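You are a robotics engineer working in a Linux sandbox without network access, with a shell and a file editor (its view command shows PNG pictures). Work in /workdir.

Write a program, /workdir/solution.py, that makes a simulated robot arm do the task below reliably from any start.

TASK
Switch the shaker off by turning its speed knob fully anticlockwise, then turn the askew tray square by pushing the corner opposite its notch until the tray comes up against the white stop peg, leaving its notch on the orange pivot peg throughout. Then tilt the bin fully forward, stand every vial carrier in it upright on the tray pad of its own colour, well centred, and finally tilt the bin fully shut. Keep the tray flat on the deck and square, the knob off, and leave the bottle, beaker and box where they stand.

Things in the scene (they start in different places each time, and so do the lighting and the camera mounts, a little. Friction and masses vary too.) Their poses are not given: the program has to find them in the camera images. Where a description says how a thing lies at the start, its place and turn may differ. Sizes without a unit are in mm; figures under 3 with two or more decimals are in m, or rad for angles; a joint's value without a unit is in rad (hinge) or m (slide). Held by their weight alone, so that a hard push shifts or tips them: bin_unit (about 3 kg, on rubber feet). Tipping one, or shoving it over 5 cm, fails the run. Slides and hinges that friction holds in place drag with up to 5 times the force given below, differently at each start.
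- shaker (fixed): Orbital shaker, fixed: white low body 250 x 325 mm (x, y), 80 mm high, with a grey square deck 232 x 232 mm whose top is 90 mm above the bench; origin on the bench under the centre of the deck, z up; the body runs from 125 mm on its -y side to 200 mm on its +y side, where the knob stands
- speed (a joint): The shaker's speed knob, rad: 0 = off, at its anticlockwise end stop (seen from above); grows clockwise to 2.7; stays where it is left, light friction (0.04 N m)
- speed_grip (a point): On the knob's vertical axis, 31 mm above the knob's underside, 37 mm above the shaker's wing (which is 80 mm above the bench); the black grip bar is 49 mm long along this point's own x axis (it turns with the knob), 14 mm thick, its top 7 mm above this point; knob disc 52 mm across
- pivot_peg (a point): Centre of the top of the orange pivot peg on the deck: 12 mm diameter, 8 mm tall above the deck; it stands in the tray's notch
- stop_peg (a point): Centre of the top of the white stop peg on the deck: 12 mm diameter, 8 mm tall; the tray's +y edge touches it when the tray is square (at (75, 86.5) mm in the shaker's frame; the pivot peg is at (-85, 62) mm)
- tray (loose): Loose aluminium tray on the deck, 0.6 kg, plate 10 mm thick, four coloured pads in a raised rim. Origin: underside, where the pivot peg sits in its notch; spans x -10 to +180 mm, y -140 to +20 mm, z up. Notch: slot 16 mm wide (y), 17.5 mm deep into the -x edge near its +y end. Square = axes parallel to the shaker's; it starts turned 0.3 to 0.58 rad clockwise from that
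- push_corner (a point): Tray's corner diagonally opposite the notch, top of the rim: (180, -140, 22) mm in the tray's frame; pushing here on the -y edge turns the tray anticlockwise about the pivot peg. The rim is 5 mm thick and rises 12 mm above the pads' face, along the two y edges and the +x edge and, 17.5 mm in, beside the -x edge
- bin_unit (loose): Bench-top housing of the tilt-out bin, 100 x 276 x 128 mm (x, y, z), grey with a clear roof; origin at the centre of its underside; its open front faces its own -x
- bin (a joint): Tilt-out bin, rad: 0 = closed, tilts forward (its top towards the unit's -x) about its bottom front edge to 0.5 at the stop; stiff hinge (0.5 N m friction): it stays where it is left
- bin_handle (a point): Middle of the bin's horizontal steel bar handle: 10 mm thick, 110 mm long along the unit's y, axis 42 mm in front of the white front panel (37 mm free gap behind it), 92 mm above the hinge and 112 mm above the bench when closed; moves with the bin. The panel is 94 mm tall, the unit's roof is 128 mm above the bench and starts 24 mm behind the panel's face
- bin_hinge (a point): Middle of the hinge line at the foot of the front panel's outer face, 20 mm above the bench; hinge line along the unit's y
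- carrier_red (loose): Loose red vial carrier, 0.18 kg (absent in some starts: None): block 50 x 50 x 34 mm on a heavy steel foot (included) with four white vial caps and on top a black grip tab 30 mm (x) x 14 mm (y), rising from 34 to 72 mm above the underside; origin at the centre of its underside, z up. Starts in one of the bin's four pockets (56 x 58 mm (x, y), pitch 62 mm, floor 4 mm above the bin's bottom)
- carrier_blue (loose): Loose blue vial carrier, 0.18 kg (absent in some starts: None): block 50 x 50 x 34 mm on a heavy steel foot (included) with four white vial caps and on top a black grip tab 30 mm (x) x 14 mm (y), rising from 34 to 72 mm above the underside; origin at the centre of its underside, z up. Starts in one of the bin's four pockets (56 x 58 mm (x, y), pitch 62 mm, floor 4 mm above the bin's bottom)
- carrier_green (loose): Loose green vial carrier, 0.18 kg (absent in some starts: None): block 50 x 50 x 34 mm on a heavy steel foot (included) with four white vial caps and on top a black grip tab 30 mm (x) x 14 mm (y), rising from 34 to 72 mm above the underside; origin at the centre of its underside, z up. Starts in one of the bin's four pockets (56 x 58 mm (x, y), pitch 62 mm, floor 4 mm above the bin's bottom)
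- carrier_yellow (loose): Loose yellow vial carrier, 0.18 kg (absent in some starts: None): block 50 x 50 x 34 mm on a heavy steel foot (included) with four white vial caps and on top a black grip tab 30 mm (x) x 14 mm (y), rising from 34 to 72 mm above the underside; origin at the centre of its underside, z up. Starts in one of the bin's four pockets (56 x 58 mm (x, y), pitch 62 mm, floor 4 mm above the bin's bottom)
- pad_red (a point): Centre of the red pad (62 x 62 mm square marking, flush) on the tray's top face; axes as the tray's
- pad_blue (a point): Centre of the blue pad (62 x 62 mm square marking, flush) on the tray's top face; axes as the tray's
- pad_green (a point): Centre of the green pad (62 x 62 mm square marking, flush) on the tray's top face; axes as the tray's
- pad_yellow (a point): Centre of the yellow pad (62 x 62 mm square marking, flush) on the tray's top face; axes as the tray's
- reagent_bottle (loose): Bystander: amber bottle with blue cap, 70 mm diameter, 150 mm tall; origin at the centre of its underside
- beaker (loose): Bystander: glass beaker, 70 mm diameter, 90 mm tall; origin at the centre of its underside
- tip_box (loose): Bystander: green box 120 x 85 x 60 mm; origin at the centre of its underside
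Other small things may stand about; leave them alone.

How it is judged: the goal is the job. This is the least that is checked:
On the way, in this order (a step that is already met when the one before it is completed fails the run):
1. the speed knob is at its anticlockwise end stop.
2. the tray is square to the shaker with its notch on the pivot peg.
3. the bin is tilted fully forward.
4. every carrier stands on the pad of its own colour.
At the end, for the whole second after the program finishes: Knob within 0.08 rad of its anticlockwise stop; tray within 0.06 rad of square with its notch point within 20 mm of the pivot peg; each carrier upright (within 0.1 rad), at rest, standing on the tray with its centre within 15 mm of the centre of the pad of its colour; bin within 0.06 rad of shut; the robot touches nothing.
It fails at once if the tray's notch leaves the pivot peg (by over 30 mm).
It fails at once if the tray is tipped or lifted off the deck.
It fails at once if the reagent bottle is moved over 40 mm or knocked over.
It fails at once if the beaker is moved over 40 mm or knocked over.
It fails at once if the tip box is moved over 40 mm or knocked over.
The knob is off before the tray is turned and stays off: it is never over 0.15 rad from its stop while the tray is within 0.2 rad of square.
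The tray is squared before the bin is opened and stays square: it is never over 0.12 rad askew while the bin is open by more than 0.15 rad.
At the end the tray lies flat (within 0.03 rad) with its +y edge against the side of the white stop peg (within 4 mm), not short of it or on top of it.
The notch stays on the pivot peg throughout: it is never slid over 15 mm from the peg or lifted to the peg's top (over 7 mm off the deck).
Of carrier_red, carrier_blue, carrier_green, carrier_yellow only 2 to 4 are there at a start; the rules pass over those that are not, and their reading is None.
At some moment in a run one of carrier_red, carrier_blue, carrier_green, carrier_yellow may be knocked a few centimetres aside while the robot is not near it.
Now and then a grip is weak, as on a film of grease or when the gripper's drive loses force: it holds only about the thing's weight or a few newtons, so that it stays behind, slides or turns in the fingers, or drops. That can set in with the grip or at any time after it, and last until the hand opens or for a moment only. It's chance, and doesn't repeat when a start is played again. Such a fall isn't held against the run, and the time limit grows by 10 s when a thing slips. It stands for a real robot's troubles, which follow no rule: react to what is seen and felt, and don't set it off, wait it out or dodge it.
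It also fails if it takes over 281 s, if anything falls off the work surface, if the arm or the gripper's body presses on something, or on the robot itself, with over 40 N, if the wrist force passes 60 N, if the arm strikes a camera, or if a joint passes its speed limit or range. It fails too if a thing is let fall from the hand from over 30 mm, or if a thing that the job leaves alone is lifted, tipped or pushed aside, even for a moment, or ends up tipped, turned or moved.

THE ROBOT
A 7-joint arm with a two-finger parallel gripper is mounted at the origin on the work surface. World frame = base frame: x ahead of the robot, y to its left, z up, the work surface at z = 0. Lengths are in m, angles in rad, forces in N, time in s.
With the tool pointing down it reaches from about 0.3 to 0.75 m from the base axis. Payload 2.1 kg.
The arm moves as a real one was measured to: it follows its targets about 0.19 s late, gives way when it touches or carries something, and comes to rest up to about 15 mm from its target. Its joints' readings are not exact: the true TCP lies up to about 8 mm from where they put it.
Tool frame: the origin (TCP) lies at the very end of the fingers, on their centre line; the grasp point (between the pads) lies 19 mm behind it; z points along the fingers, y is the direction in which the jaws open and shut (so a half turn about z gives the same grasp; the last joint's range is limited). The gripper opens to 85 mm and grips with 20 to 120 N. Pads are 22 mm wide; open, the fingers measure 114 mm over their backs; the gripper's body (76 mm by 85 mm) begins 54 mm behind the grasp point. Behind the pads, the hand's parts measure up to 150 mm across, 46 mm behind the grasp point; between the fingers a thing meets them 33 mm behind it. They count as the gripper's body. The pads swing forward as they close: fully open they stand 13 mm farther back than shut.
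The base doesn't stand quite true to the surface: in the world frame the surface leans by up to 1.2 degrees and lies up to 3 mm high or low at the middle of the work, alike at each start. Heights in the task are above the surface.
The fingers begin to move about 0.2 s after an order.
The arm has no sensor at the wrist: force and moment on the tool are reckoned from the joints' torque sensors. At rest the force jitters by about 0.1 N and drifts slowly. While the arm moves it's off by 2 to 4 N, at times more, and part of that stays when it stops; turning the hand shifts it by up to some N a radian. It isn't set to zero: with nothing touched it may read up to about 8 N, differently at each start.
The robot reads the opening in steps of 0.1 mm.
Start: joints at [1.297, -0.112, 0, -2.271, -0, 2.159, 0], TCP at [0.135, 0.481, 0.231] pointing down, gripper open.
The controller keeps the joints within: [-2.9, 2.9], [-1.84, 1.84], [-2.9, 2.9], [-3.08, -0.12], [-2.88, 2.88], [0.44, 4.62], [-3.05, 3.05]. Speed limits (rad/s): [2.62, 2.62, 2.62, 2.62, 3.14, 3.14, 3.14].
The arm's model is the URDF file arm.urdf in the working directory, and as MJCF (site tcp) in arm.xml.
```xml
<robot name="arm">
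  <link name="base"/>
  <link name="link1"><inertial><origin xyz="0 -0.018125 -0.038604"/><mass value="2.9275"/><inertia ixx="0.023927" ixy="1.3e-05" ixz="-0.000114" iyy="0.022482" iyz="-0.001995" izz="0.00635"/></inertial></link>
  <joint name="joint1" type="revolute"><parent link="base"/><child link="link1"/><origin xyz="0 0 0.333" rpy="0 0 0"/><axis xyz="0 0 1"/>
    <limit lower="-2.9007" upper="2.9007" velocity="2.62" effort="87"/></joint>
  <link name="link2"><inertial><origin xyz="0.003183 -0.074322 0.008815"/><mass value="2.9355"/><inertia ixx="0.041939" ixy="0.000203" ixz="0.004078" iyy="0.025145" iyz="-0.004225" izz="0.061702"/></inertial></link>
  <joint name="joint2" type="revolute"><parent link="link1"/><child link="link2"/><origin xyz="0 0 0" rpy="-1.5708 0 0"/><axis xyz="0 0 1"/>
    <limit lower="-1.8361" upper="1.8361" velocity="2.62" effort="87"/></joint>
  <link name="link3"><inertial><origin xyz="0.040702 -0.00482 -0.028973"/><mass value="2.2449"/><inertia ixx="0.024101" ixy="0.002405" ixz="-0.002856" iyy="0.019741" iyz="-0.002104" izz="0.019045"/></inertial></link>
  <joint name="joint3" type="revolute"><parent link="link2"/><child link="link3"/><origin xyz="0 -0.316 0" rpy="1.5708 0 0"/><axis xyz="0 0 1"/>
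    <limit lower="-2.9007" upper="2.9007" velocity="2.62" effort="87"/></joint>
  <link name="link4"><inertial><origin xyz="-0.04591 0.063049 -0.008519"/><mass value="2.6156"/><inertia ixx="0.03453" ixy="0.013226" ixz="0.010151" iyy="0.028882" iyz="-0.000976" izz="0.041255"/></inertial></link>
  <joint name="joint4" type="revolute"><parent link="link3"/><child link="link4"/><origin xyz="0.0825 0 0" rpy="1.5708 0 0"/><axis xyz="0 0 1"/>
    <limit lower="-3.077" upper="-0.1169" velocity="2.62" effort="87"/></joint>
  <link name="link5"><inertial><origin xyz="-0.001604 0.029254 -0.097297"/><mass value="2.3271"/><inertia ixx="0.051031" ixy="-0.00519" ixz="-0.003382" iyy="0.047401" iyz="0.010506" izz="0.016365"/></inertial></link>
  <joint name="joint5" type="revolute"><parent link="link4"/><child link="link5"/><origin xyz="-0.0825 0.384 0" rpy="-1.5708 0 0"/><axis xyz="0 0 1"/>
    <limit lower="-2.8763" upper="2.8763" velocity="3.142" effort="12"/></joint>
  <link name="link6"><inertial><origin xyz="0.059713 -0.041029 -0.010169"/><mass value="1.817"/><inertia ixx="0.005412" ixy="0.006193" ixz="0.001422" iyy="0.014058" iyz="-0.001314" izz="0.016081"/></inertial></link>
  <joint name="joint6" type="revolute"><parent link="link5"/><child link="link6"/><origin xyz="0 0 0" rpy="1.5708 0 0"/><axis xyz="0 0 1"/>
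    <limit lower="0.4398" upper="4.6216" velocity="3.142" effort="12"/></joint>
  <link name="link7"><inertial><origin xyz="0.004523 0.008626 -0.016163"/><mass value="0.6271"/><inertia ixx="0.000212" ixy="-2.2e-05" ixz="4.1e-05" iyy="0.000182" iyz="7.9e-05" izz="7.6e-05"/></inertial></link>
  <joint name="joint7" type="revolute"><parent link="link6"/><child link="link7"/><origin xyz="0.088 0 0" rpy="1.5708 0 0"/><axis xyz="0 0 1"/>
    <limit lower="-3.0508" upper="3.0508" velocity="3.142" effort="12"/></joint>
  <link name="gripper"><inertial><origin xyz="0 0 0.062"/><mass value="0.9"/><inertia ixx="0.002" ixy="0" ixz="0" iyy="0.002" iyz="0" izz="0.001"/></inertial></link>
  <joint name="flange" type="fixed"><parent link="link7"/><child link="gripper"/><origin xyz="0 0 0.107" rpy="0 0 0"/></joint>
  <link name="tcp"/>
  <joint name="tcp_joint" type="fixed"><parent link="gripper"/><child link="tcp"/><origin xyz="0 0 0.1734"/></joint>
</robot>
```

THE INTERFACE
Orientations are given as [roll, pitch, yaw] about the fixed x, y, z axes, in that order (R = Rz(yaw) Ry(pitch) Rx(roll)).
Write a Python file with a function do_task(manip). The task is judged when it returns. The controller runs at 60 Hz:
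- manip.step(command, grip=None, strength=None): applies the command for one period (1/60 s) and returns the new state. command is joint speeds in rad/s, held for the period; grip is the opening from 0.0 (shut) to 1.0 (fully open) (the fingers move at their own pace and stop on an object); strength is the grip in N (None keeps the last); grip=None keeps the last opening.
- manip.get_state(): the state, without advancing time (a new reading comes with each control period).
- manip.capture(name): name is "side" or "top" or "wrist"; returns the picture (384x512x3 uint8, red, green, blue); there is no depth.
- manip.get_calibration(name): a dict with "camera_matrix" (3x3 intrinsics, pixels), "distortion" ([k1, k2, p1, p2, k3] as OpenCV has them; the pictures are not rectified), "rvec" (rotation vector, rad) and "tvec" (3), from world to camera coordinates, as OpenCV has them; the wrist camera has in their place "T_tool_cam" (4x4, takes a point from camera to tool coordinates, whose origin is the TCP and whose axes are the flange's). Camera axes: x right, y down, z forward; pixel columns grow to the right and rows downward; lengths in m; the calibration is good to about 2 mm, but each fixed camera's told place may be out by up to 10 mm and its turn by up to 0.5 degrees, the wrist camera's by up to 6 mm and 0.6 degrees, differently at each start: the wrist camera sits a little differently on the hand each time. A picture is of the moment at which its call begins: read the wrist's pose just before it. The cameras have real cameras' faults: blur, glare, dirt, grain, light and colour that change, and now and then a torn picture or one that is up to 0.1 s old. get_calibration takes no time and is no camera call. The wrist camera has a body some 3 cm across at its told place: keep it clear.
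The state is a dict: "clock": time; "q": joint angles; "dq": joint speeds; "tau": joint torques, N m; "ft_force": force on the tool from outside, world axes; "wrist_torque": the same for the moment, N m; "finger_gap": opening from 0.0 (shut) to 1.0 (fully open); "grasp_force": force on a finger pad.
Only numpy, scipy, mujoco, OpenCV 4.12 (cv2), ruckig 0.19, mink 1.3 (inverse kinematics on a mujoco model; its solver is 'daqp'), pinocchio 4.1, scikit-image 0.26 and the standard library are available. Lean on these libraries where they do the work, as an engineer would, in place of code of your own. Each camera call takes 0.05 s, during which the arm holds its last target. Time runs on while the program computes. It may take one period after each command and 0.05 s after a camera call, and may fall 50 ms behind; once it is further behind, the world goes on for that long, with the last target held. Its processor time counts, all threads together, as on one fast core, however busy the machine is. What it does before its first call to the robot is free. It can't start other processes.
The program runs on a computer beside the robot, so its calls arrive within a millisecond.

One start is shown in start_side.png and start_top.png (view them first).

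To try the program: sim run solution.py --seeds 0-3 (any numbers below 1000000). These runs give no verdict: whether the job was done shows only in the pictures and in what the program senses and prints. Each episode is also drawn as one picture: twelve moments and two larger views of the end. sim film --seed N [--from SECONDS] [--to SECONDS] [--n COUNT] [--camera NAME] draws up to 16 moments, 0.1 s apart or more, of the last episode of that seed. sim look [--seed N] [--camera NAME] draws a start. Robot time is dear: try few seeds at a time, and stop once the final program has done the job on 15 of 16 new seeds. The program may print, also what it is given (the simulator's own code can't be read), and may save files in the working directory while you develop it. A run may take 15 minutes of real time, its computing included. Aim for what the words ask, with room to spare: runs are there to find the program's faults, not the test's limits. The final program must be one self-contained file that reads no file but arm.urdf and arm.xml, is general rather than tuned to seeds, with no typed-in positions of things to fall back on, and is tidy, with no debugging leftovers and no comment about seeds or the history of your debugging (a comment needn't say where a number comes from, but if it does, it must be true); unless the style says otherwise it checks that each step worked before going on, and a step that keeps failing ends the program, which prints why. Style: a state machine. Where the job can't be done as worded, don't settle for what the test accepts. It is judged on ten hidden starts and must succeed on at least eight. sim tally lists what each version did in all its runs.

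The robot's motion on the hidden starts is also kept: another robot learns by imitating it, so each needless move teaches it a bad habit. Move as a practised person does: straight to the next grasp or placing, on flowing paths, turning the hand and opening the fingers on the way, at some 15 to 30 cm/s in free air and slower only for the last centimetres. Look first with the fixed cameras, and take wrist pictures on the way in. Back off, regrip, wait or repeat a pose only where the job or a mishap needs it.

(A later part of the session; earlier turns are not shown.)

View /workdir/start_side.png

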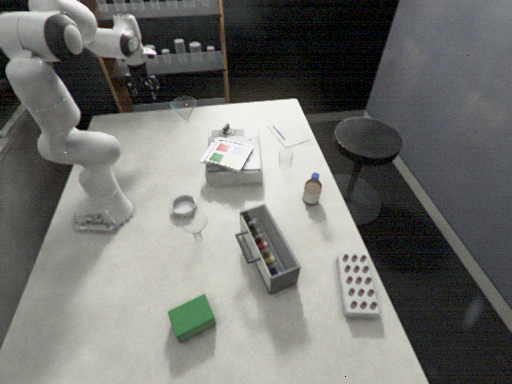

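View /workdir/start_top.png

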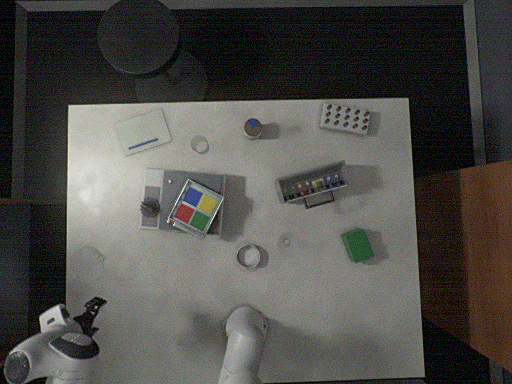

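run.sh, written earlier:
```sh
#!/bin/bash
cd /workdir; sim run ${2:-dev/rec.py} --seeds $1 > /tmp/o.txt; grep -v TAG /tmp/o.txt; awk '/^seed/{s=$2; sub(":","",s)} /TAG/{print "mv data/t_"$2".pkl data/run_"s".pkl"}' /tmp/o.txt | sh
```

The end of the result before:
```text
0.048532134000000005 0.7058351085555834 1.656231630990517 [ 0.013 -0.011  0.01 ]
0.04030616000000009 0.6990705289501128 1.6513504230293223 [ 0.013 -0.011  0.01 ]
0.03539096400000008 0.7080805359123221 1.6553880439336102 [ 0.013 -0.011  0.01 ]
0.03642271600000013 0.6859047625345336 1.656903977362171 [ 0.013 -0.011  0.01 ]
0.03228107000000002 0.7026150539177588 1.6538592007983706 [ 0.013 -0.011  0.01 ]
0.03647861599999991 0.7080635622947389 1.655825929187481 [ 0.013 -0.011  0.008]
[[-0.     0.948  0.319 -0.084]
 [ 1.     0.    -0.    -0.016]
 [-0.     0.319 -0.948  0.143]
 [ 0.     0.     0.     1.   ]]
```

```bash
cd /workdir && cat > /tmp/e.py <<'E'
import sys; sys.path.insert(0,'/workdir/dev')
from ed import *
between('''        others = [carrier for other''','''        seen = self.sight(measure)
        if not seen:
            self.lost[colour] = self.standing''','''
        def measure(pic):
            return fit_frame(pic, search_carrier(pic, colour, guess, 24), CARRIER[colour],
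                             (4, 4, 8, 0.1, 0.1, 0.1), search=6, zooms=(0.94, 1, 1.06))

        self.arm.opening = 30
        if guess[2, 3] < 0.06:      # down on the bench: come in over everything that stands about
            self.arm.go(frame((*guess[:2, 3], 0.22), yaw_of(guess)))
            self.arm.run(0.45)
        self.approach(guess @ TAB, 100, 35)
''')
rep('''def fit_frame(pic, T, outline, spread, search=0, reaches=(6, 3, 2)):''','''def fit_frame(pic, T, outline, spread, **options):''')
rep('''outline), spread, search, reaches)''','''outline), spread, **options)''')
rep('''        self.standing[colour] = carrier
        return self.choose

    def clearance''','''        self.standing[colour] = carrier
        return self.pick_stray

    def clearance''')
save()
E
python /tmp/e.py && dev/run.sh 1,7,8,9
```

```text
seed 1: stopped at 114.56 s: the program stopped with an error, or used up its computing time (114.56 s, 1.91 s of it while the program computed)
  peaks (forces smoothed over 0.04 s; joint_speed as a share of its limit): {'wrist_N': 16.99, 'joint_speed': 0.56}
  printed:
    [5.6] knob 0.028 12.836
    [6.4] speed 0.013
    [10.1] tray -0.018
    [12.1] askew 0.0 1.0
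    [12.4]    binfit -0.03 0.0 [ -2.6 -11.6  -7.7] 0.994
    [12.5]    binfit -0.03 -0.0 [ -2.6 -11.5  -7.6] 0.999
    [15.9] bin -0.0 0.504 5.486
    [16.7] [0.9 0.3 0.5 0.1] ['red', 'green', 'yellow']
    [17.7]    binfit 0.016 0.477 [-0.9  3.5  0. ] 0.967
    [17.7]    binfit 0.014 0.479 [-0.9  3.6  0. ] 0.963
    [17.8] pick red 0.723 0.479 [-2.2  4.4 -0.2]
    [21.8] place 0.816 [-1.4 -7.8 -2.6] [0.1 0.  0.9] -0.027 12.732
    [23.1] down [-0.3 -0.4 -2.5]
    [23.9] stands [ 2.1 -0.3 -2.5] 0.823 0.974
    [23.9] [0.  0.6 0.5 0.1] ['green', 'yellow']
    [26.1]    binfit -0.094 0.029 [ 7.8 -2.7  2.1] 0.272
    [26.2]    binfit -0.093 0.031 [ 7.8 -2.5  1.7] 0.278
    [26.3]    binfit -0.093 0.029 [ 7.5 -2.5  1.4] 0.284
    [26.3]    binfit -0.093 0.025 [ 7.2 -2.1  0.9] 0.261
    [26.4]    binfit -0.093 0.033 [ 7.6 -2.2  1.9] 0.238
    [26.5]    binfit -0.092 0.033 [ 7.4 -2.1  1.8] 0.263
    [26.5]    binfit -0.092 0.033 [ 7.3 -2.2  1.7] 0.245
    [26.6]    binfit -0.091 0.021 [ 6.3 -2.3  1.3] 0.257
    [26.6] [0.  0.6 0.5 0.1] ['green', 'yellow']
    [28.0] find [0.37, 0.39, 0.39, 0.3, 0.15, 0.18, 0.72] [ 604.9 -183.5   36.6] 0.533
    [28.0] [0.  0.6 1.  0.1] ['green', 'yellow']
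    [29.1]    binfit -0.093 0.02 [ 7.4 -2.3  1.3] 0.262
    [29.2]    binfit -0.092 0.029 [ 7.7 -2.3  2.1] 0.254
    [29.3]    binfit -0.092 0.028 [ 7.4 -2.2  1.7] 0.286
    [29.4]    binfit -0.092 0.025 [ 7.3 -2.1  2. ] 0.201
    [29.4]    binfit -0.091 0.025 [ 7.1 -2.5  1.7] 0.277
    [29.5]    binfit -0.091 0.029 [ 7.4 -2.3  1.9] 0.271
    [29.6]    binfit -0.091 0.031 [ 7.7 -2.3  2. ] 0.264
    [29.6]    binfit -0.09 0.028 [ 7.  -2.1  1.9] 0.238
    [29.6] [0.  0.6 1.  0.1] ['green', 'yellow']
    [31.1] find [0.39, 0.39, 0.38, 0.32, 0.15, 0.19, 0.67] [ 605.  -183.7   36. ] 0.532
    [31.1] [0.  0.6 1.  0.1] ['green', 'yellow']
    [32.2]    binfit -0.093 0.024 [ 7.5 -2.7  1.9] 0.281
    [32.2]    binfit -0.092 0.026 [ 7.6 -2.5  2.2] 0.283
    [32.3]    binfit -0.092 0.026 [ 7.4 -2.5  1.7] 0.229
    [32.4]    binfit -0.092 0.029 [ 7.6 -2.4  1.9] 0.257
    [32.4]    binfit -0.091 0.022 [ 6.7 -2.3  2. ] 0.238
    [32.5]    binfit -0.091 0.028 [ 7.2 -2.2  1.9] 0.243
    [32.6]    binfit 0.019 0.523 [ 0.   2.4 -0.5] 0.79
    [32.6]    binfit -0.09 0.029 [ 7.2 -2.1  1.8] 0.258
    [32.6] [0.  0.5 0.4 0.1] ['green', 'yellow']
    [34.1] find [0.41, 0.38, 0.41, 0.34, 0.18, 0.16, 0.7] [ 605.  -183.7   36.7] 0.53
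    [34.1] [0.  0.5 1.  0.1] ['green', 'yellow']
    [35.2]    binfit -0.093 0.022 [ 7.5 -2.6  1.4] 0.259
    [35.2]    binfit -0.092 0.025 [ 7.4 -2.4  2.4] 0.239
    [35.3]    binfit -0.092 0.029 [ 8.2 -2.3  1.9] 0.232
    [35.4]    binfit -0.092 0.028 [ 7.5 -2.3  1.9] 0.254
    [35.4]    binfit -0.091 0.03 [ 7.7 -2.2  2.1] 0.264
    [35.5]    binfit -0.091 0.028 [ 7.2 -2.3  1.9] 0.231
    [35.6]    binfit -0.091 0.034 [ 7.8 -2.2  1.6] 0.237
    [35.6]    binfit -0.09 0.032 [ 7.4 -2.1  1.9] 0.259
    [35.7] [0.  0.5 1.  0.1] ['green', 'yellow']
    [37.1] find [0.4, 0.4, 0.36, 0.3, 0.19, 0.14, 0.71] [ 605.2 -183.8   36.9] 0.537
    [37.1] [0.  0.5 1.  0.1] ['green', 'yellow']
    [38.2]    binfit -0.093 0.023 [ 7.6 -2.6  1.5] 0.235
    [38.3]    binfit -0.092 0.027 [ 7.7 -2.4  2.3] 0.248
    [38.3]    binfit -0.092 0.028 [ 7.6 -2.3  1.9] 0.287
    [38.4]    binfit -0.092 0.028 [ 7.5 -2.2  1.9] 0.271
    [38.5]    binfit -0.091 0.019 [ 6.8 -2.5  1.4] 0.28
    [38.5]    binfit -0.091 0.027 [ 7.1 -2.2  1.6] 0.273
    [38.6]    binfit -0.091 0.031 [ 7.3 -2.2  1.8] 0.258
    [38.7]    binfit -0.09 0.036 [ 7.8 -2.1  2. ] 0.263
    [38.7] [0.  0.5 1.  0.1] ['green', 'yellow']
    [40.1] find [0.41, 0.4, 0.4, 0.33, 0.21, 0.16, 0.73] [ 604.8 -183.8   36.9] 0.534
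    [40.1] [0.  0.5 1.  0.1] ['green', 'yellow']
    [41.2]    binfit -0.093 0.021 [ 7.3 -2.5  1.4] 0.252
    [41.2]    binfit -0.092 0.021 [ 7.1 -2.5  1.6] 0.248
    [41.3]    binfit -0.092 0.03 [ 7.9 -2.3  1.9] 0.265
    [41.4]    binfit -0.092 0.029 [ 7.6 -2.4  1.9] 0.278
    [41.5]    binfit -0.091 0.027 [ 7.4 -2.4  2. ] 0.244
    [41.5]    binfit -0.091 0.031 [ 7.6 -2.1  1.9] 0.24
    [41.6]    binfit -0.091 0.035 [ 7.7 -2.   1.7] 0.258
    [41.6]    binfit -0.09 0.034 [ 7.6 -2.   2. ] 0.262
    [41.7] [0.  0.5 1.  0.1] ['green', 'yellow']
    [43.1] find [0.4, 0.39, 0.34, 0.24, 0.21, 0.2, 0.69] [ 606.3 -178.6   35.6] 0.518
    [43.1] [0.  0.5 1.  0.1] ['green', 'yellow']
    [44.2]    binfit -0.093 -0.033 [3.2 1.4 1.3] 0.118
    [44.3]    binfit -0.092 -0.027 [3.4 1.7 1.2] 0.144
    [44.3]    binfit -0.092 -0.018 [4.1 1.4 1.5] 0.147
    [44.4]    binfit -0.092 0.014 [6.6 1.5 1.1] 0.243
    [44.5]    binfit -0.091 0.017 [6.5 1.5 1.1] 0.235
    [44.5]    binfit -0.091 0.023 [ 6.9 -0.1  1.1] 0.223
    [44.6]    binfit -0.098 0.027 [7.  1.2 1.6] 0.232
    [44.7]    binfit -0.09 0.048 [ 8.5 -0.6  2.2] 0.247
    [44.7] [0.  0.5 1.  0.1] ['green', 'yellow']
    [46.1] find [0.4, 0.37, 0.35, 0.24, 0.14, 0.2, 0.7] [ 606.4 -178.6   35.7] 0.521
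    [46.1] [0.  0.5 1.  0.1] ['green', 'yellow']
    [47.2]    binfit -0.093 -0.03 [3.5 1.7 1.2] 0.142
    [47.3]    binfit -0.092 0.008 [6.3 1.4 1. ] 0.211
    [47.4]    binfit -0.092 -0.024 [2.8 1.4 0.7] 0.148
    [47.4]    binfit -0.099 -0.014 [4.  0.1 1.7] 0.086
    [47.5]    binfit -0.098 -0.017 [3.2 0.4 0.9] 0.16
    [47.5]    binfit -0.091 0.022 [6.9 1.4 1.3] 0.256
    [47.6]    binfit -0.091 0.039 [8.1 1.3 2. ] 0.229
    [47.7]    binfit -0.09 0.045 [ 8.4 -0.7  1.8] 0.251
    [47.7] [0.  0.5 1.  0.1] ['green', 'yellow']
    [49.1] find [0.39, 0.36, 0.39, 0.23, 0.17, 0.14, 0.67] [ 606.3 -178.8   35.5] 0.518
    [49.1] [0.  0.5 1.  0.1] ['green', 'yellow']
    [50.2]    binfit -0.093 -0.033 [3.2 0.8 1.3] 0.113
    [50.3]    binfit -0.092 -0.014 [4.1 1.6 0.9] 0.154
    [50.4]    binfit -0.092 -0.007 [ 4.5 -0.1  1.2] 0.146
    [50.4]    binfit -0.092 0.015 [6.7 0.6 0.9] 0.222
    [50.5]    binfit -0.091 0.021 [6.9 1.3 1.3] 0.205
    [50.6]    binfit -0.091 0.024 [6.9 1.4 1.3] 0.24
    [50.6]    binfit -0.091 0.046 [8.5 1.  2.1] 0.253
    [50.7]    binfit -0.09 0.05 [ 8.9 -0.7  1.9] 0.253
    [50.7] [0.  0.5 1.  0.1] ['green', 'yellow']
    [52.1] find [0.4, 0.34, 0.37, 0.23, 0.21, 0.19, 0.68] [ 606.4 -178.8   35.9] 0.524
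    [52.1] [0.  0.5 1.  0.1] ['green', 'yellow']
    [53.2]    binfit -0.093 -0.028 [3.6 1.4 1.3] 0.143
    [53.3]    binfit 0.023 0.545 [ 1.3  2.6 -0.9] 0.812
    [53.4]    binfit -0.092 0.007 [6.  1.5 1. ] 0.232
    [53.5]    binfit -0.092 0.015 [6.6 0.3 1.2] 0.192
    [53.5]    binfit -0.098 -0.017 [ 3.1 -0.1  0.7] 0.173
    [53.6]    binfit 0.019 0.525 [ 0.1  2.3 -0.5] 0.84
    [53.6] pick green 0.8 0.525 [-3.5  7.2  0.1]
    [55.8] top red [ 0.5 -1.2] 0.84
    [57.8] place 0.829 [-1.5 -0.8 -1.1] [-0.1  0.   0.1] 0.01 12.836
    [59.0] down [-1.   0.8 -1.9]
    [59.9] stands [ 0.2 -1.   0.7] 0.77 0.962
    [59.9] [0.  0.5 0.  0.1] ['yellow']
    [61.6]    binfit -0.1 0.011 [8.6 1.5 1.5] 0.217
    [61.7]    binfit -0.1 0.015 [8.9 1.4 1.3] 0.229
    [61.8]    binfit -0.099 -0.038 [3.2 1.3 1.4] 0.158
    [61.8]    binfit -0.099 0.019 [8.9 1.6 1.6] 0.23
    [61.9]    binfit -0.099 -0.012 [5.3 2.  0.9] 0.159
    [62.0]    binfit -0.091 0.022 [9.  1.8 1.1] 0.245
    [62.0]    binfit -0.091 0.022 [9.1 1.4 1. ] 0.251
    [62.1]    binfit -0.091 0.024 [9.  1.3 1.2] 0.253
    [62.1] [0.  0.5 0.  0.1] ['yellow']
    [63.5] find [0.39, 0.37, 0.37, 0.32, 0.22, 0.12, 0.63] [ 627.2 -123.6   38.4] 0.546
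    [63.5] [0.  1.  0.  0.1] ['yellow']
    [64.6]    binfit -0.1 0.011 [8.8 1.4 1.4] 0.268
    [64.7]    binfit 0.022 0.525 [ 1.7  2.7 -1. ] 0.974
    [64.8]    binfit -0.099 -0.037 [3.9 2.2 1.4] 0.13
    [64.8]    binfit -0.099 0.018 [8.3 1.  1.6] 0.252
    [64.9]    binfit -0.099 -0.01 [5.8 1.8 1.2] 0.21
    [65.0]    binfit -0.091 0.019 [8.9 1.7 1. ] 0.249
    [65.0]    binfit -0.098 0.006 [7.1 1.4 1.1] 0.202
    [65.1]    binfit -0.097 0.013 [7.7 1.7 1.3] 0.208
    [65.1] [0.1 0.5 0.1 0.1] ['yellow']
    [66.5] find [0.39, 0.37, 0.36, 0.34, 0.26, 0.13, 0.64] [ 627.3 -123.6   39.2] 0.546
    [66.5] [0.1 1.  0.1 0.1] ['yellow']
    [67.7]    binfit -0.1 0.011 [8.8 1.6 1.6] 0.275
    [67.7]    binfit -0.1 -0.039 [3.4 0.9 1.2] 0.153
    [67.8]    binfit -0.099 -0.04 [3.2 0.9 1.4] 0.12
    [67.8]    binfit -0.099 0.017 [8.9 1.5 1.3] 0.214
    [67.9]    binfit -0.091 0.018 [8.7 1.1 1.2] 0.227
    [68.0]    binfit -0.091 0.02 [8.9 1.4 0.9] 0.253
    [68.0]    binfit -0.091 0.019 [8.8 0.8 1.2] 0.211
    [68.1]    binfit -0.097 0.018 [8.2 1.5 1.6] 0.194
    [68.1] [0.1 1.  0.1 0.1] ['yellow']
    [69.5] find [0.38, 0.39, 0.38, 0.28, 0.26, 0.21, 0.63] [ 627.2 -123.8   40. ] 0.548
    [69.5] [0.1 1.  0.1 0.1] ['yellow']
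    [70.7]    binfit -0.1 0.007 [8.3 1.1 2.7] 0.225
    [70.7]    binfit -0.1 0.016Traceback (most recent call last):
      File "/workdir/dev/rec.py", line 32, in do_task
        pickle.dump(dict(log=log,pics=pics,fits=fits,job={k:v for k,v in J[0].__dict__.items() if isinstance(v,(np.ndarray,float,dict,list))},mount=J[0].wrist.mount),open('data/t_%s.pkl'%tag,'wb'))
        ~~~~~~~~~~~^^^^^^^^^^^^^^^^^^^^^^^^^^^^^^^^^^^^^^^^^^^^^^^^^^^^^^^^^^^^^^^^^^^^^^^^^^^^^^^^^^^^^^^^^^^^^^^^^^^^^^^^^^^^^^^^^^^^^^^^^^^^^^^^^^^^^^^^^^^^^^^^^^^^^^^^^^^^^^^^^^^^^^^^^^^^^^^^^^
    OSError: [Errno 27] File too large
     [8.9 1.7 1.3] 0.253
    [70.8]    binfit -0.099 -0.04 [3.1 1.1 1.4] 0.111
    [70.9]    binfit -0.099 0.007 [7.9 1.6 1.5] 0.178
    [70.9]    binfit -0.099 -0.05 [1.6 1.3 0.2] 0.176
    [71.0]    binfit -0.098 0.013 [7.9 1.3 1.4] 0.204
    [71.1]    binfit -0.098 -0.0 [6.7 1.8 1.2] 0.185
    [71.1]    binfit -0.09 0.023 [9.  1.7 0.9] 0.261
    [71.1] [0.1 1.  0.1 0.1] ['yellow']
    [72.6] find [0.38, 0.37, 0.39, 0.34, 0.21, 0.19, 0.63] [ 627.3 -123.6   38.5] 0.548
    [72.6] [0.1 1.  0.1 0.1] ['yellow']
    [73.7]    binfit 0.023 0.523 [ 0.3  2.1 -0.6] 0.971
    [73.7]    binfit -0.1 0.015 [8.8 1.2 1.4] 0.251
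    [73.8]    binfit -0.099 -0.039 [3.3 0.4 1.4] 0.12
    [73.9]    binfit -0.099 0.015 [8.3 0.9 2.7] 0.232
    [73.9]    binfit -0.099 0.008 [7.7 1.8 0.9] 0.217
    [74.0]    binfit -0.098 -0.034 [3.2 1.2 0.2] 0.166
    [74.1]    binfit -0.098 0.01 [7.5 1.5 1.1] 0.214
    [74.1]    binfit -0.09 0.023 [8.9 0.8 1.5] 0.251
    [74.2] [0.1 0.5 0.1 0.1] ['yellow']
    [75.6] find [0.37, 0.37, 0.37, 0.31, 0.21, 0.2, 0.63] [ 627.  -123.7   39.5] 0.545
    [75.6] [0.1 1.  0.1 0.1] ['yellow']
    [76.7]    binfit -0.1 -0.028 [5.5 0.3 0.9] 0.174
    [76.8]    binfit -0.1 -0.022 [5.5 0.6 1. ] 0.168
    [76.8]    binfit -0.099 -0.038 [3.3 1.2 1.1] 0.141
    [76.9]    binfit -0.099 0.019 [9.  1.5 1.4] 0.245
    [77.0]    binfit -0.099 0.017 [8.7 1.2 1.1] 0.245
    [77.0]    binfit -0.098 -0.041 [2.3 1.  0.3] 0.182
    [77.1]    binfit -0.098 -0.0 [6.6 1.5 1.3] 0.22
    [77.2]    binfit -0.09 0.014 [8.  1.5 1.2] 0.227
    [77.2] [0.1 1.  0.1 0.1] ['yellow']
    [78.6] find [0.37, 0.35, 0.36, 0.33, 0.18, 0.17, 0.66] [ 627.  -124.1   40.1] 0.547
    [78.6] [0.1 1.  0.1 0.1] ['yellow']
    [79.7]    binfit -0.1 -0.016 [6.7 0.7 1.4] 0.167
    [79.8]    binfit 0.022 0.528 [ 2.   2.7 -1. ] 0.981
    [79.8]    binfit -0.099 -0.034 [4.  0.7 1.5] 0.118
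    [79.9]    binfit -0.099 0.016 [8.5 1.  2.7] 0.219
    [80.0]    binfit -0.099 -0.0 [6.7 1.8 1.1] 0.201
    [80.0]    binfit -0.091 0.022 [8.9 1.3 1.2] 0.239
    [80.1]    binfit -0.098 0.003 [6.9 1.6 1.2] 0.204
    [80.2]    binfit -0.09 0.022 [8.9 1.9 1. ] 0.269
    [80.2] [0.1 0.5 0.1 0.1] ['yellow']
    [81.6] find [0.39, 0.39, 0.38, 0.31, 0.21, 0.2, 0.64] [ 627.3 -123.3   38. ] 0.546
    [81.6] [0.1 1.  0.1 0.1] ['yellow']
    [82.7]    binfit -0.1 0.02 [10.4  0.4  1.9] 0.205
    [82.8]    binfit -0.1 0.016 [8.8 1.3 1.3] 0.25
    [82.9]    binfit -0.099 -0.035 [3.5 1.2 1.1] 0.162
    [82.9]    binfit -0.099 -0.027 [4.3 1.3 0.4] 0.188
    [83.0]    binfit -0.099 0.001 [6.9 1.5 0.9] 0.191
    [83.1]    binfit -0.098 -0.05 [1.3 1.1 0.2] 0.172
    [83.1]    binfit -0.098 0.006 [7.2 1.5 1.3] 0.212
    [83.2]    binfit -0.09 0.019 [8.4 1.6 1.2] 0.233
    [83.2] [0.1 1.  0.1 0.1] ['yellow']
    [84.6] find [0.41, 0.4, 0.36, 0.3, 0.2, 0.19, 0.65] [ 627.2 -123.5   39.2] 0.546
    [84.6] [0.1 1.  0.1 0.1] ['yellow']
    [85.7]    binfit -0.1 0.015 [9.6 0.6 2.1] 0.155
    [85.8]    binfit -0.1 0.015 [8.8 1.4 1.3] 0.249
    [85.9]    binfit -0.099 0.017 [9.  1.2 1.5] 0.217
    [85.9]    binfit -0.099 0.017 [8.8 1.3 1.5] 0.207
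    [86.0]    binfit -0.099 -0.04 [2.5 1.4 0.3] 0.17
    [86.1]    binfit -0.098 -0.048 [1.5 1.1 0.3] 0.177
    [86.1]    binfit -0.098 0.001 [6.8 1.8 1.1] 0.217
    [86.2]    binfit -0.097 0.011 [7.5 1.6 1.4] 0.212
    [86.2] [0.1 1.  0.1 0.1] ['yellow']
    [87.6] find [0.42, 0.37, 0.37, 0.29, 0.22, 0.18, 0.68] [ 627.1 -123.2   38.8] 0.544
    [87.6] [0.1 1.  0.1 0.1] ['yellow']
    [88.7]    binfit -0.1 -0.023 [6.1 0.2 1.2] 0.198
    [88.8]    binfit -0.1 0.015 [8.8 1.6 1.2] 0.268
    [88.9]    binfit -0.099 0.017 [9.  1.3 1.5] 0.23
    [88.9]    binfit -0.099 0.017 [9.  1.5 1.1] 0.257
    [89.0]    binfit -0.099 -0.042 [2.5 1.6 0.2] 0.163
    [89.1]    binfit -0.091 0.022 [9.  1.2 1.2] 0.264
    [89.1]    binfit -0.091 0.022 [9.1 1.5 0.9] 0.271
    [89.2]    binfit -0.09 0.018 [8.4 1.6 1.2] 0.235
    [89.2] [0.1 1.  0.1 0.1] ['yellow']
    [90.6] find [0.4, 0.37, 0.35, 0.3, 0.21, 0.19, 0.65] [ 627.1 -123.3   38.5] 0.544
    [90.6] [0.1 1.  0.1 0.1] ['yellow']
    [91.7]    binfit -0.1 -0.023 [5.9 0.2 1.2] 0.184
    [91.8]    binfit -0.1 0.016 [8.9 1.2 1.6] 0.241
    [91.9]    binfit -0.099 0.011 [8.4 1.3 1.4] 0.186
    [91.9]    binfit -0.099 0.016 [8.9 1.3 1.1] 0.25
    [92.0]    binfit -0.099 -0.02 [4.8 1.8 0.3] 0.174
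    [92.1]    binfit -0.091 0.022 [9.1 1.  1.1] 0.252
    [92.1]    binfit -0.098 0.007 [7.2 1.5 1.3] 0.207
    [92.2]    binfit -0.097 -0.008 [5.6 1.6 1.4] 0.166
    [92.2] [0.1 1.  0.1 0.1] ['yellow']
    [93.6] find [0.38, 0.37, 0.38, 0.33, 0.21, 0.21, 0.63] [ 627.2 -123.8   39.8] 0.547
    [93.6] [0.1 1.  0.1 0.1] ['yellow']
    [94.8]    binfit -0.1 -0.029 [5.5 0.2 1.1] 0.176
    [94.8]    binfit -0.1 0.015 [8.8 1.8 1.4] 0.25
    [94.9]    binfit -0.099 -0.019 [5.9 0.6 1.2] 0.207
    [95.0]    binfit -0.099 0.016 [8.9 1.3 1.2] 0.241
    [95.0]    binfit -0.099 -0.001 [6.6 1.8 0.9] 0.184
    [95.1]    binfit -0.098 0.006 [7.3 1.6 1.1] 0.19
    [95.2]    binfit -0.091 0.022 [9.1 1.9 1. ] 0.268
    [95.2]    binfit -0.09 0.022 [8.8 1.3 1.2] 0.263
    [95.2] [0.1 1.  0.1 0.1] ['yellow']
    [96.7] find [0.38, 0.37, 0.31, 0.35, 0.26, 0.18, 0.66] [ 627.3 -123.4   38.1] 0.547
    [96.7] [0.1 1.  0.1 0.1] ['yellow']
    [97.8]    binfit 0.023 0.497 [-0.7  2.8 -0.4] 0.962
    [97.8]    binfit -0.1 0.014 [8.7 1.2 1.4] 0.254
    [97.9]    binfit -0.099 0.001 [7.6 0.7 1.5] 0.17
    [98.0]    binfit -0.099 0.011 [8.4 1.7 0.9] 0.238
    [98.0]    binfit -0.099 -0.004 [6.2 1.7 1. ] 0.192
    [98.1]    binfit -0.098 -0.011 [5.6 1.7 0.4] 0.181
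    [98.2]    binfit -0.098 0.004 [6.9 1.5 1.2] 0.222
    [98.2]    binfit -0.097 0.019 [8.2 0.9 1.7] 0.241
    [98.3] [0.1 0.5 0.1 0.1] ['yellow']
    [99.7] find [0.36, 0.37, 0.36, 0.33, 0.25, 0.19, 0.63] [ 627.2 -123.3   38.2] 0.545
    [99.7] [0.1 1.  0.1 0.1] ['yellow']
    [100.8]    binfit 0.023 0.491 [-1.2  3.  -0. ] 0.981
    [100.9]    binfit -0.1 0.015 [8.8 1.4 1.5] 0.248
    [100.9]    binfit -0.099 -0.039 [3.6 0.4 1.4] 0.123
    [101.0]    binfit -0.092 0.016 [8.9 1.5 1. ] 0.252
    [101.1]    binfit 0.02 0.519 [ 1.3  3.1 -0.9] 1.0
    [101.1] pick yellow 0.807 0.519 [-2.5  3.7 -0.9]
    [103.3] top red [-1.3 -2. ] 0.84
    [103.3] top green [ 1.3 -1. ] 0.88
    [105.2] place 0.725 [-0.4 -1.7 -1.1] [ 0.5 -0.2 -2.2] -0.004 12.629
    [106.3] down [-0.9 -0.4 -1.8]
    [107.2] stands [ 0.5 -1.3  0.5] 0.71 0.892
    [107.2] [0.1 0.  0.1 0.1] []
    [108.9]    binfit -0.036 0.502 [ 0.9  4.9 -0.6] 0.9
    [109.0]    binfit -0.037 0.484 [-0.7  4.9 -0. ] 0.871
    [109.1] top red [-1.6 -3.6] 0.84
    [109.1] top green [ 0.8 -2.6] 0.88
    [109.1] top yellow [ 0.2 -1.4] 0.89
    [112.3] bin 0.484 -0.011 5.693
    [114.4]    binfit -0.113 0.005 [ 1.3 -4.5 -0.3] 0.925
    [114.4]    binfit -0.115 0.012 [ 1.9 -4.9  0.8] 0.916
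    [114.5] angle 0.012
    [114.5] top red [-1.6 -3.6] 0.84
    [114.5] top green [ 0.9 -2.6] 0.88
    [114.5] top yellow [ 0.3 -1.4] 0.89
    [114.5] [ 0. -0.  0.  0.] []
seed 7: stopped at 40.94 s: the force at the wrist passed 60 N (40.94 s, 0.16 s of it while the program computed)
  peaks (forces smoothed over 0.04 s; joint_speed as a share of its limit): {'wrist_N': 66.14, 'joint_speed': 0.74}
  printed:
    [6.2] knob 0.022 12.836
    [7.0] speed 0.013
    [10.4] tray -0.021
    [12.6] askew 0.005 1.0
    [12.9]    binfit -0.029 0.0 [ -0.4 -13.8  -8.4] 1.0
    [13.0]    binfit -0.029 0.0 [ -0.4 -13.8  -8.5] 1.0
    [16.6] bin 0.0 0.531 5.797
    [17.4] [0.8 0.1 0.6 0.5] ['red', 'blue', 'yellow']
    [18.4]    binfit 0.018 0.469 [-0.9  4.   0.2] 0.933
    [18.5]    binfit 0.017 0.475 [-0.5  4.1  0.1] 0.917
    [18.5] pick red 0.721 0.475 [-1.   4.5 -0.3]
    [22.8] place 0.841 [-1.5 -6.5 -2.2] [-0.8  0.3  1.7] -0.024 12.732
    [24.0] down [-0.3 -0.3 -2.4]
    [24.9] stands [ 1.8 -0.   1.7] 0.816 1.0
    [24.9] [0.  0.5 0.7 0.6] ['blue', 'green', 'yellow']
    [27.3]    binfit 0.024 0.498 [-2.2  3.3  0.4] 0.95
    [27.4]    binfit 0.024 0.498 [-2.2  3.4  0.4] 0.95
    [27.4] pick blue 0.812 0.498 [-3.1  4.1  1.4]
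    [29.6] top red [ 0.8 -1. ] 0.84
    [32.0] place 0.824 [-0.6 -1.9 -1. ] [-0.9  0.1  0.7] -0.0 12.732
    [33.2] down [-0.9 -0.1 -1.1]
    [34.1] stands [ 1.  -0.2 -0.1] 0.692 0.978
    [34.1] [0.  0.4 0.  0.5] ['green', 'yellow']
    [36.3]    binfit 0.026 0.488 [-0.5  3.5 -0.2] 0.917
    [36.4]    binfit 0.025 0.478 [-1.9  3.9  0.3] 1.0
    [36.4] pick green 0.708 0.478 [-2.3  4.9  0.7]
    [38.6] top red [-6.7 -3.7] 0.9
    [38.6]   moved red [-6.8 -3.7] -0.026 0.9
    [38.6] top blue [2.2 6.8] 0.3
    [38.7]   moved blue [-26.6 -22.7] -0.353 0.86
seed 8: ran (43.23 s, 0.3 s of it while the program computed)
  peaks (forces smoothed over 0.04 s; joint_speed as a share of its limit): {'wrist_N': 18.3, 'joint_speed': 0.54}
  printed:
    [5.2] knob 0.028 12.836
    [6.1] speed 0.067
    [6.2] speed -0.003
    [10.0] tray -0.008
    [12.3] askew 0.006 1.0
    [12.6]    binfit -0.028 0.0 [-1.3 -7.  -8. ] 1.0
    [12.7]    binfit -0.029 -0.0 [-1.3 -6.8 -7.8] 1.0
    [16.2] bin -0.0 0.532 5.693
    [17.1] [0.1 0.1 0.8 0.1] ['red']
    [18.2]    binfit 0.024 0.499 [-0.9  2.9  0.2] 0.9
    [18.2]    binfit 0.022 0.503 [-0.8  3.   0.1] 0.933
    [18.3] pick red 0.795 0.503 [-2.5  3.6  0.5]
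    [23.1] place 0.894 [ 0.2 -5.4 -2.7] [0.2 0.5 0.1] 0.005 12.732
    [24.3] down [-1.   0.4 -0.5]
    [25.2] stands [ 1.4  0.7 -3.2] 0.682 0.902
    [25.2] [0.1 0.4 0.  0.1] ['green']
    [27.5]    binfit 0.016 0.492 [ 0.4  2.9 -0.6] 0.949
    [27.6]    binfit 0.023 0.486 [-0.3  3.5 -0.2] 1.0
    [27.6] pick green 0.774 0.486 [-2.1  7.8 -0.4]
    [29.8] top red [-0.1 -0.1] 0.83
    [32.0] place 0.844 [-0.9 -0.8 -0.6] [0.4 0.6 0.3] -0.007 12.732
    [33.2] down [-0.8 -0.3 -1. ]
    [34.1] stands [ 1.7 -0.1 -2.8] 0.634 0.956
    [34.1] [0.1 0.  0.1 0.1] []
    [36.1]    binfit -0.032 0.488 [ 0.8  4.1 -0.5] 0.974
    [36.2]    binfit -0.033 0.486 [ 0.6  4.2 -0.5] 0.978
    [36.2] top red [-0.9 -0.8] 0.84
    [36.2] top green [-0.1 -0.1] 0.91
    [39.5] bin 0.486 -0.002 5.693
    [41.6]    binfit -0.112 -0.002 [-0.1 -3.5 -0.6] 0.972
    [41.7]    binfit -0.114 -0.001 [-0.1 -3.4 -0.5] 0.973
    [41.7] angle -0.001
    [41.7] top red [-0.9 -0.9] 0.82
    [41.7] top green [-0.1 -0. ] 0.91
    [41.7] [0. 0. 0. 0.] []
seed 9: ran (21.44 s, 0.26 s of it while the program computed)
  peaks (forces smoothed over 0.04 s; joint_speed as a share of its limit): {'wrist_N': 9.42, 'joint_speed': 0.5}
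  printed:
    [5.5] knob 0.026 12.836
    [6.3] speed 0.2
    [6.4] speed 0.065
    [6.6] speed 0.066
    [6.7] the knob is not off; trying again
    [9.9] knob 0.006 12.836
    [10.7] speed 0.168
    [10.8] speed 0.064
    [11.0] speed 0.061
    [11.1] the knob is not off; trying again
    [14.3] knob 0.015 12.732
    [15.1] speed 0.122
    [15.3] speed 0.056
    [15.4] speed 0.059
    [15.5] the knob is not off; trying again
    [18.8] knob 0.01 12.939
    [19.6] speed 0.177
    [19.8] speed 0.058
    [19.9] speed 0.057
    [20.0] Stopped: the knob is not off
seed 1 drawn, picture: /workdir/pics/film_43_1.png
seed 7 drawn, picture: /workdir/pics/film_43_7.png
seed 8 drawn, picture: /workdir/pics/film_43_8.png
seed 9 drawn, picture: /workdir/pics/film_43_9.png
4 run
```

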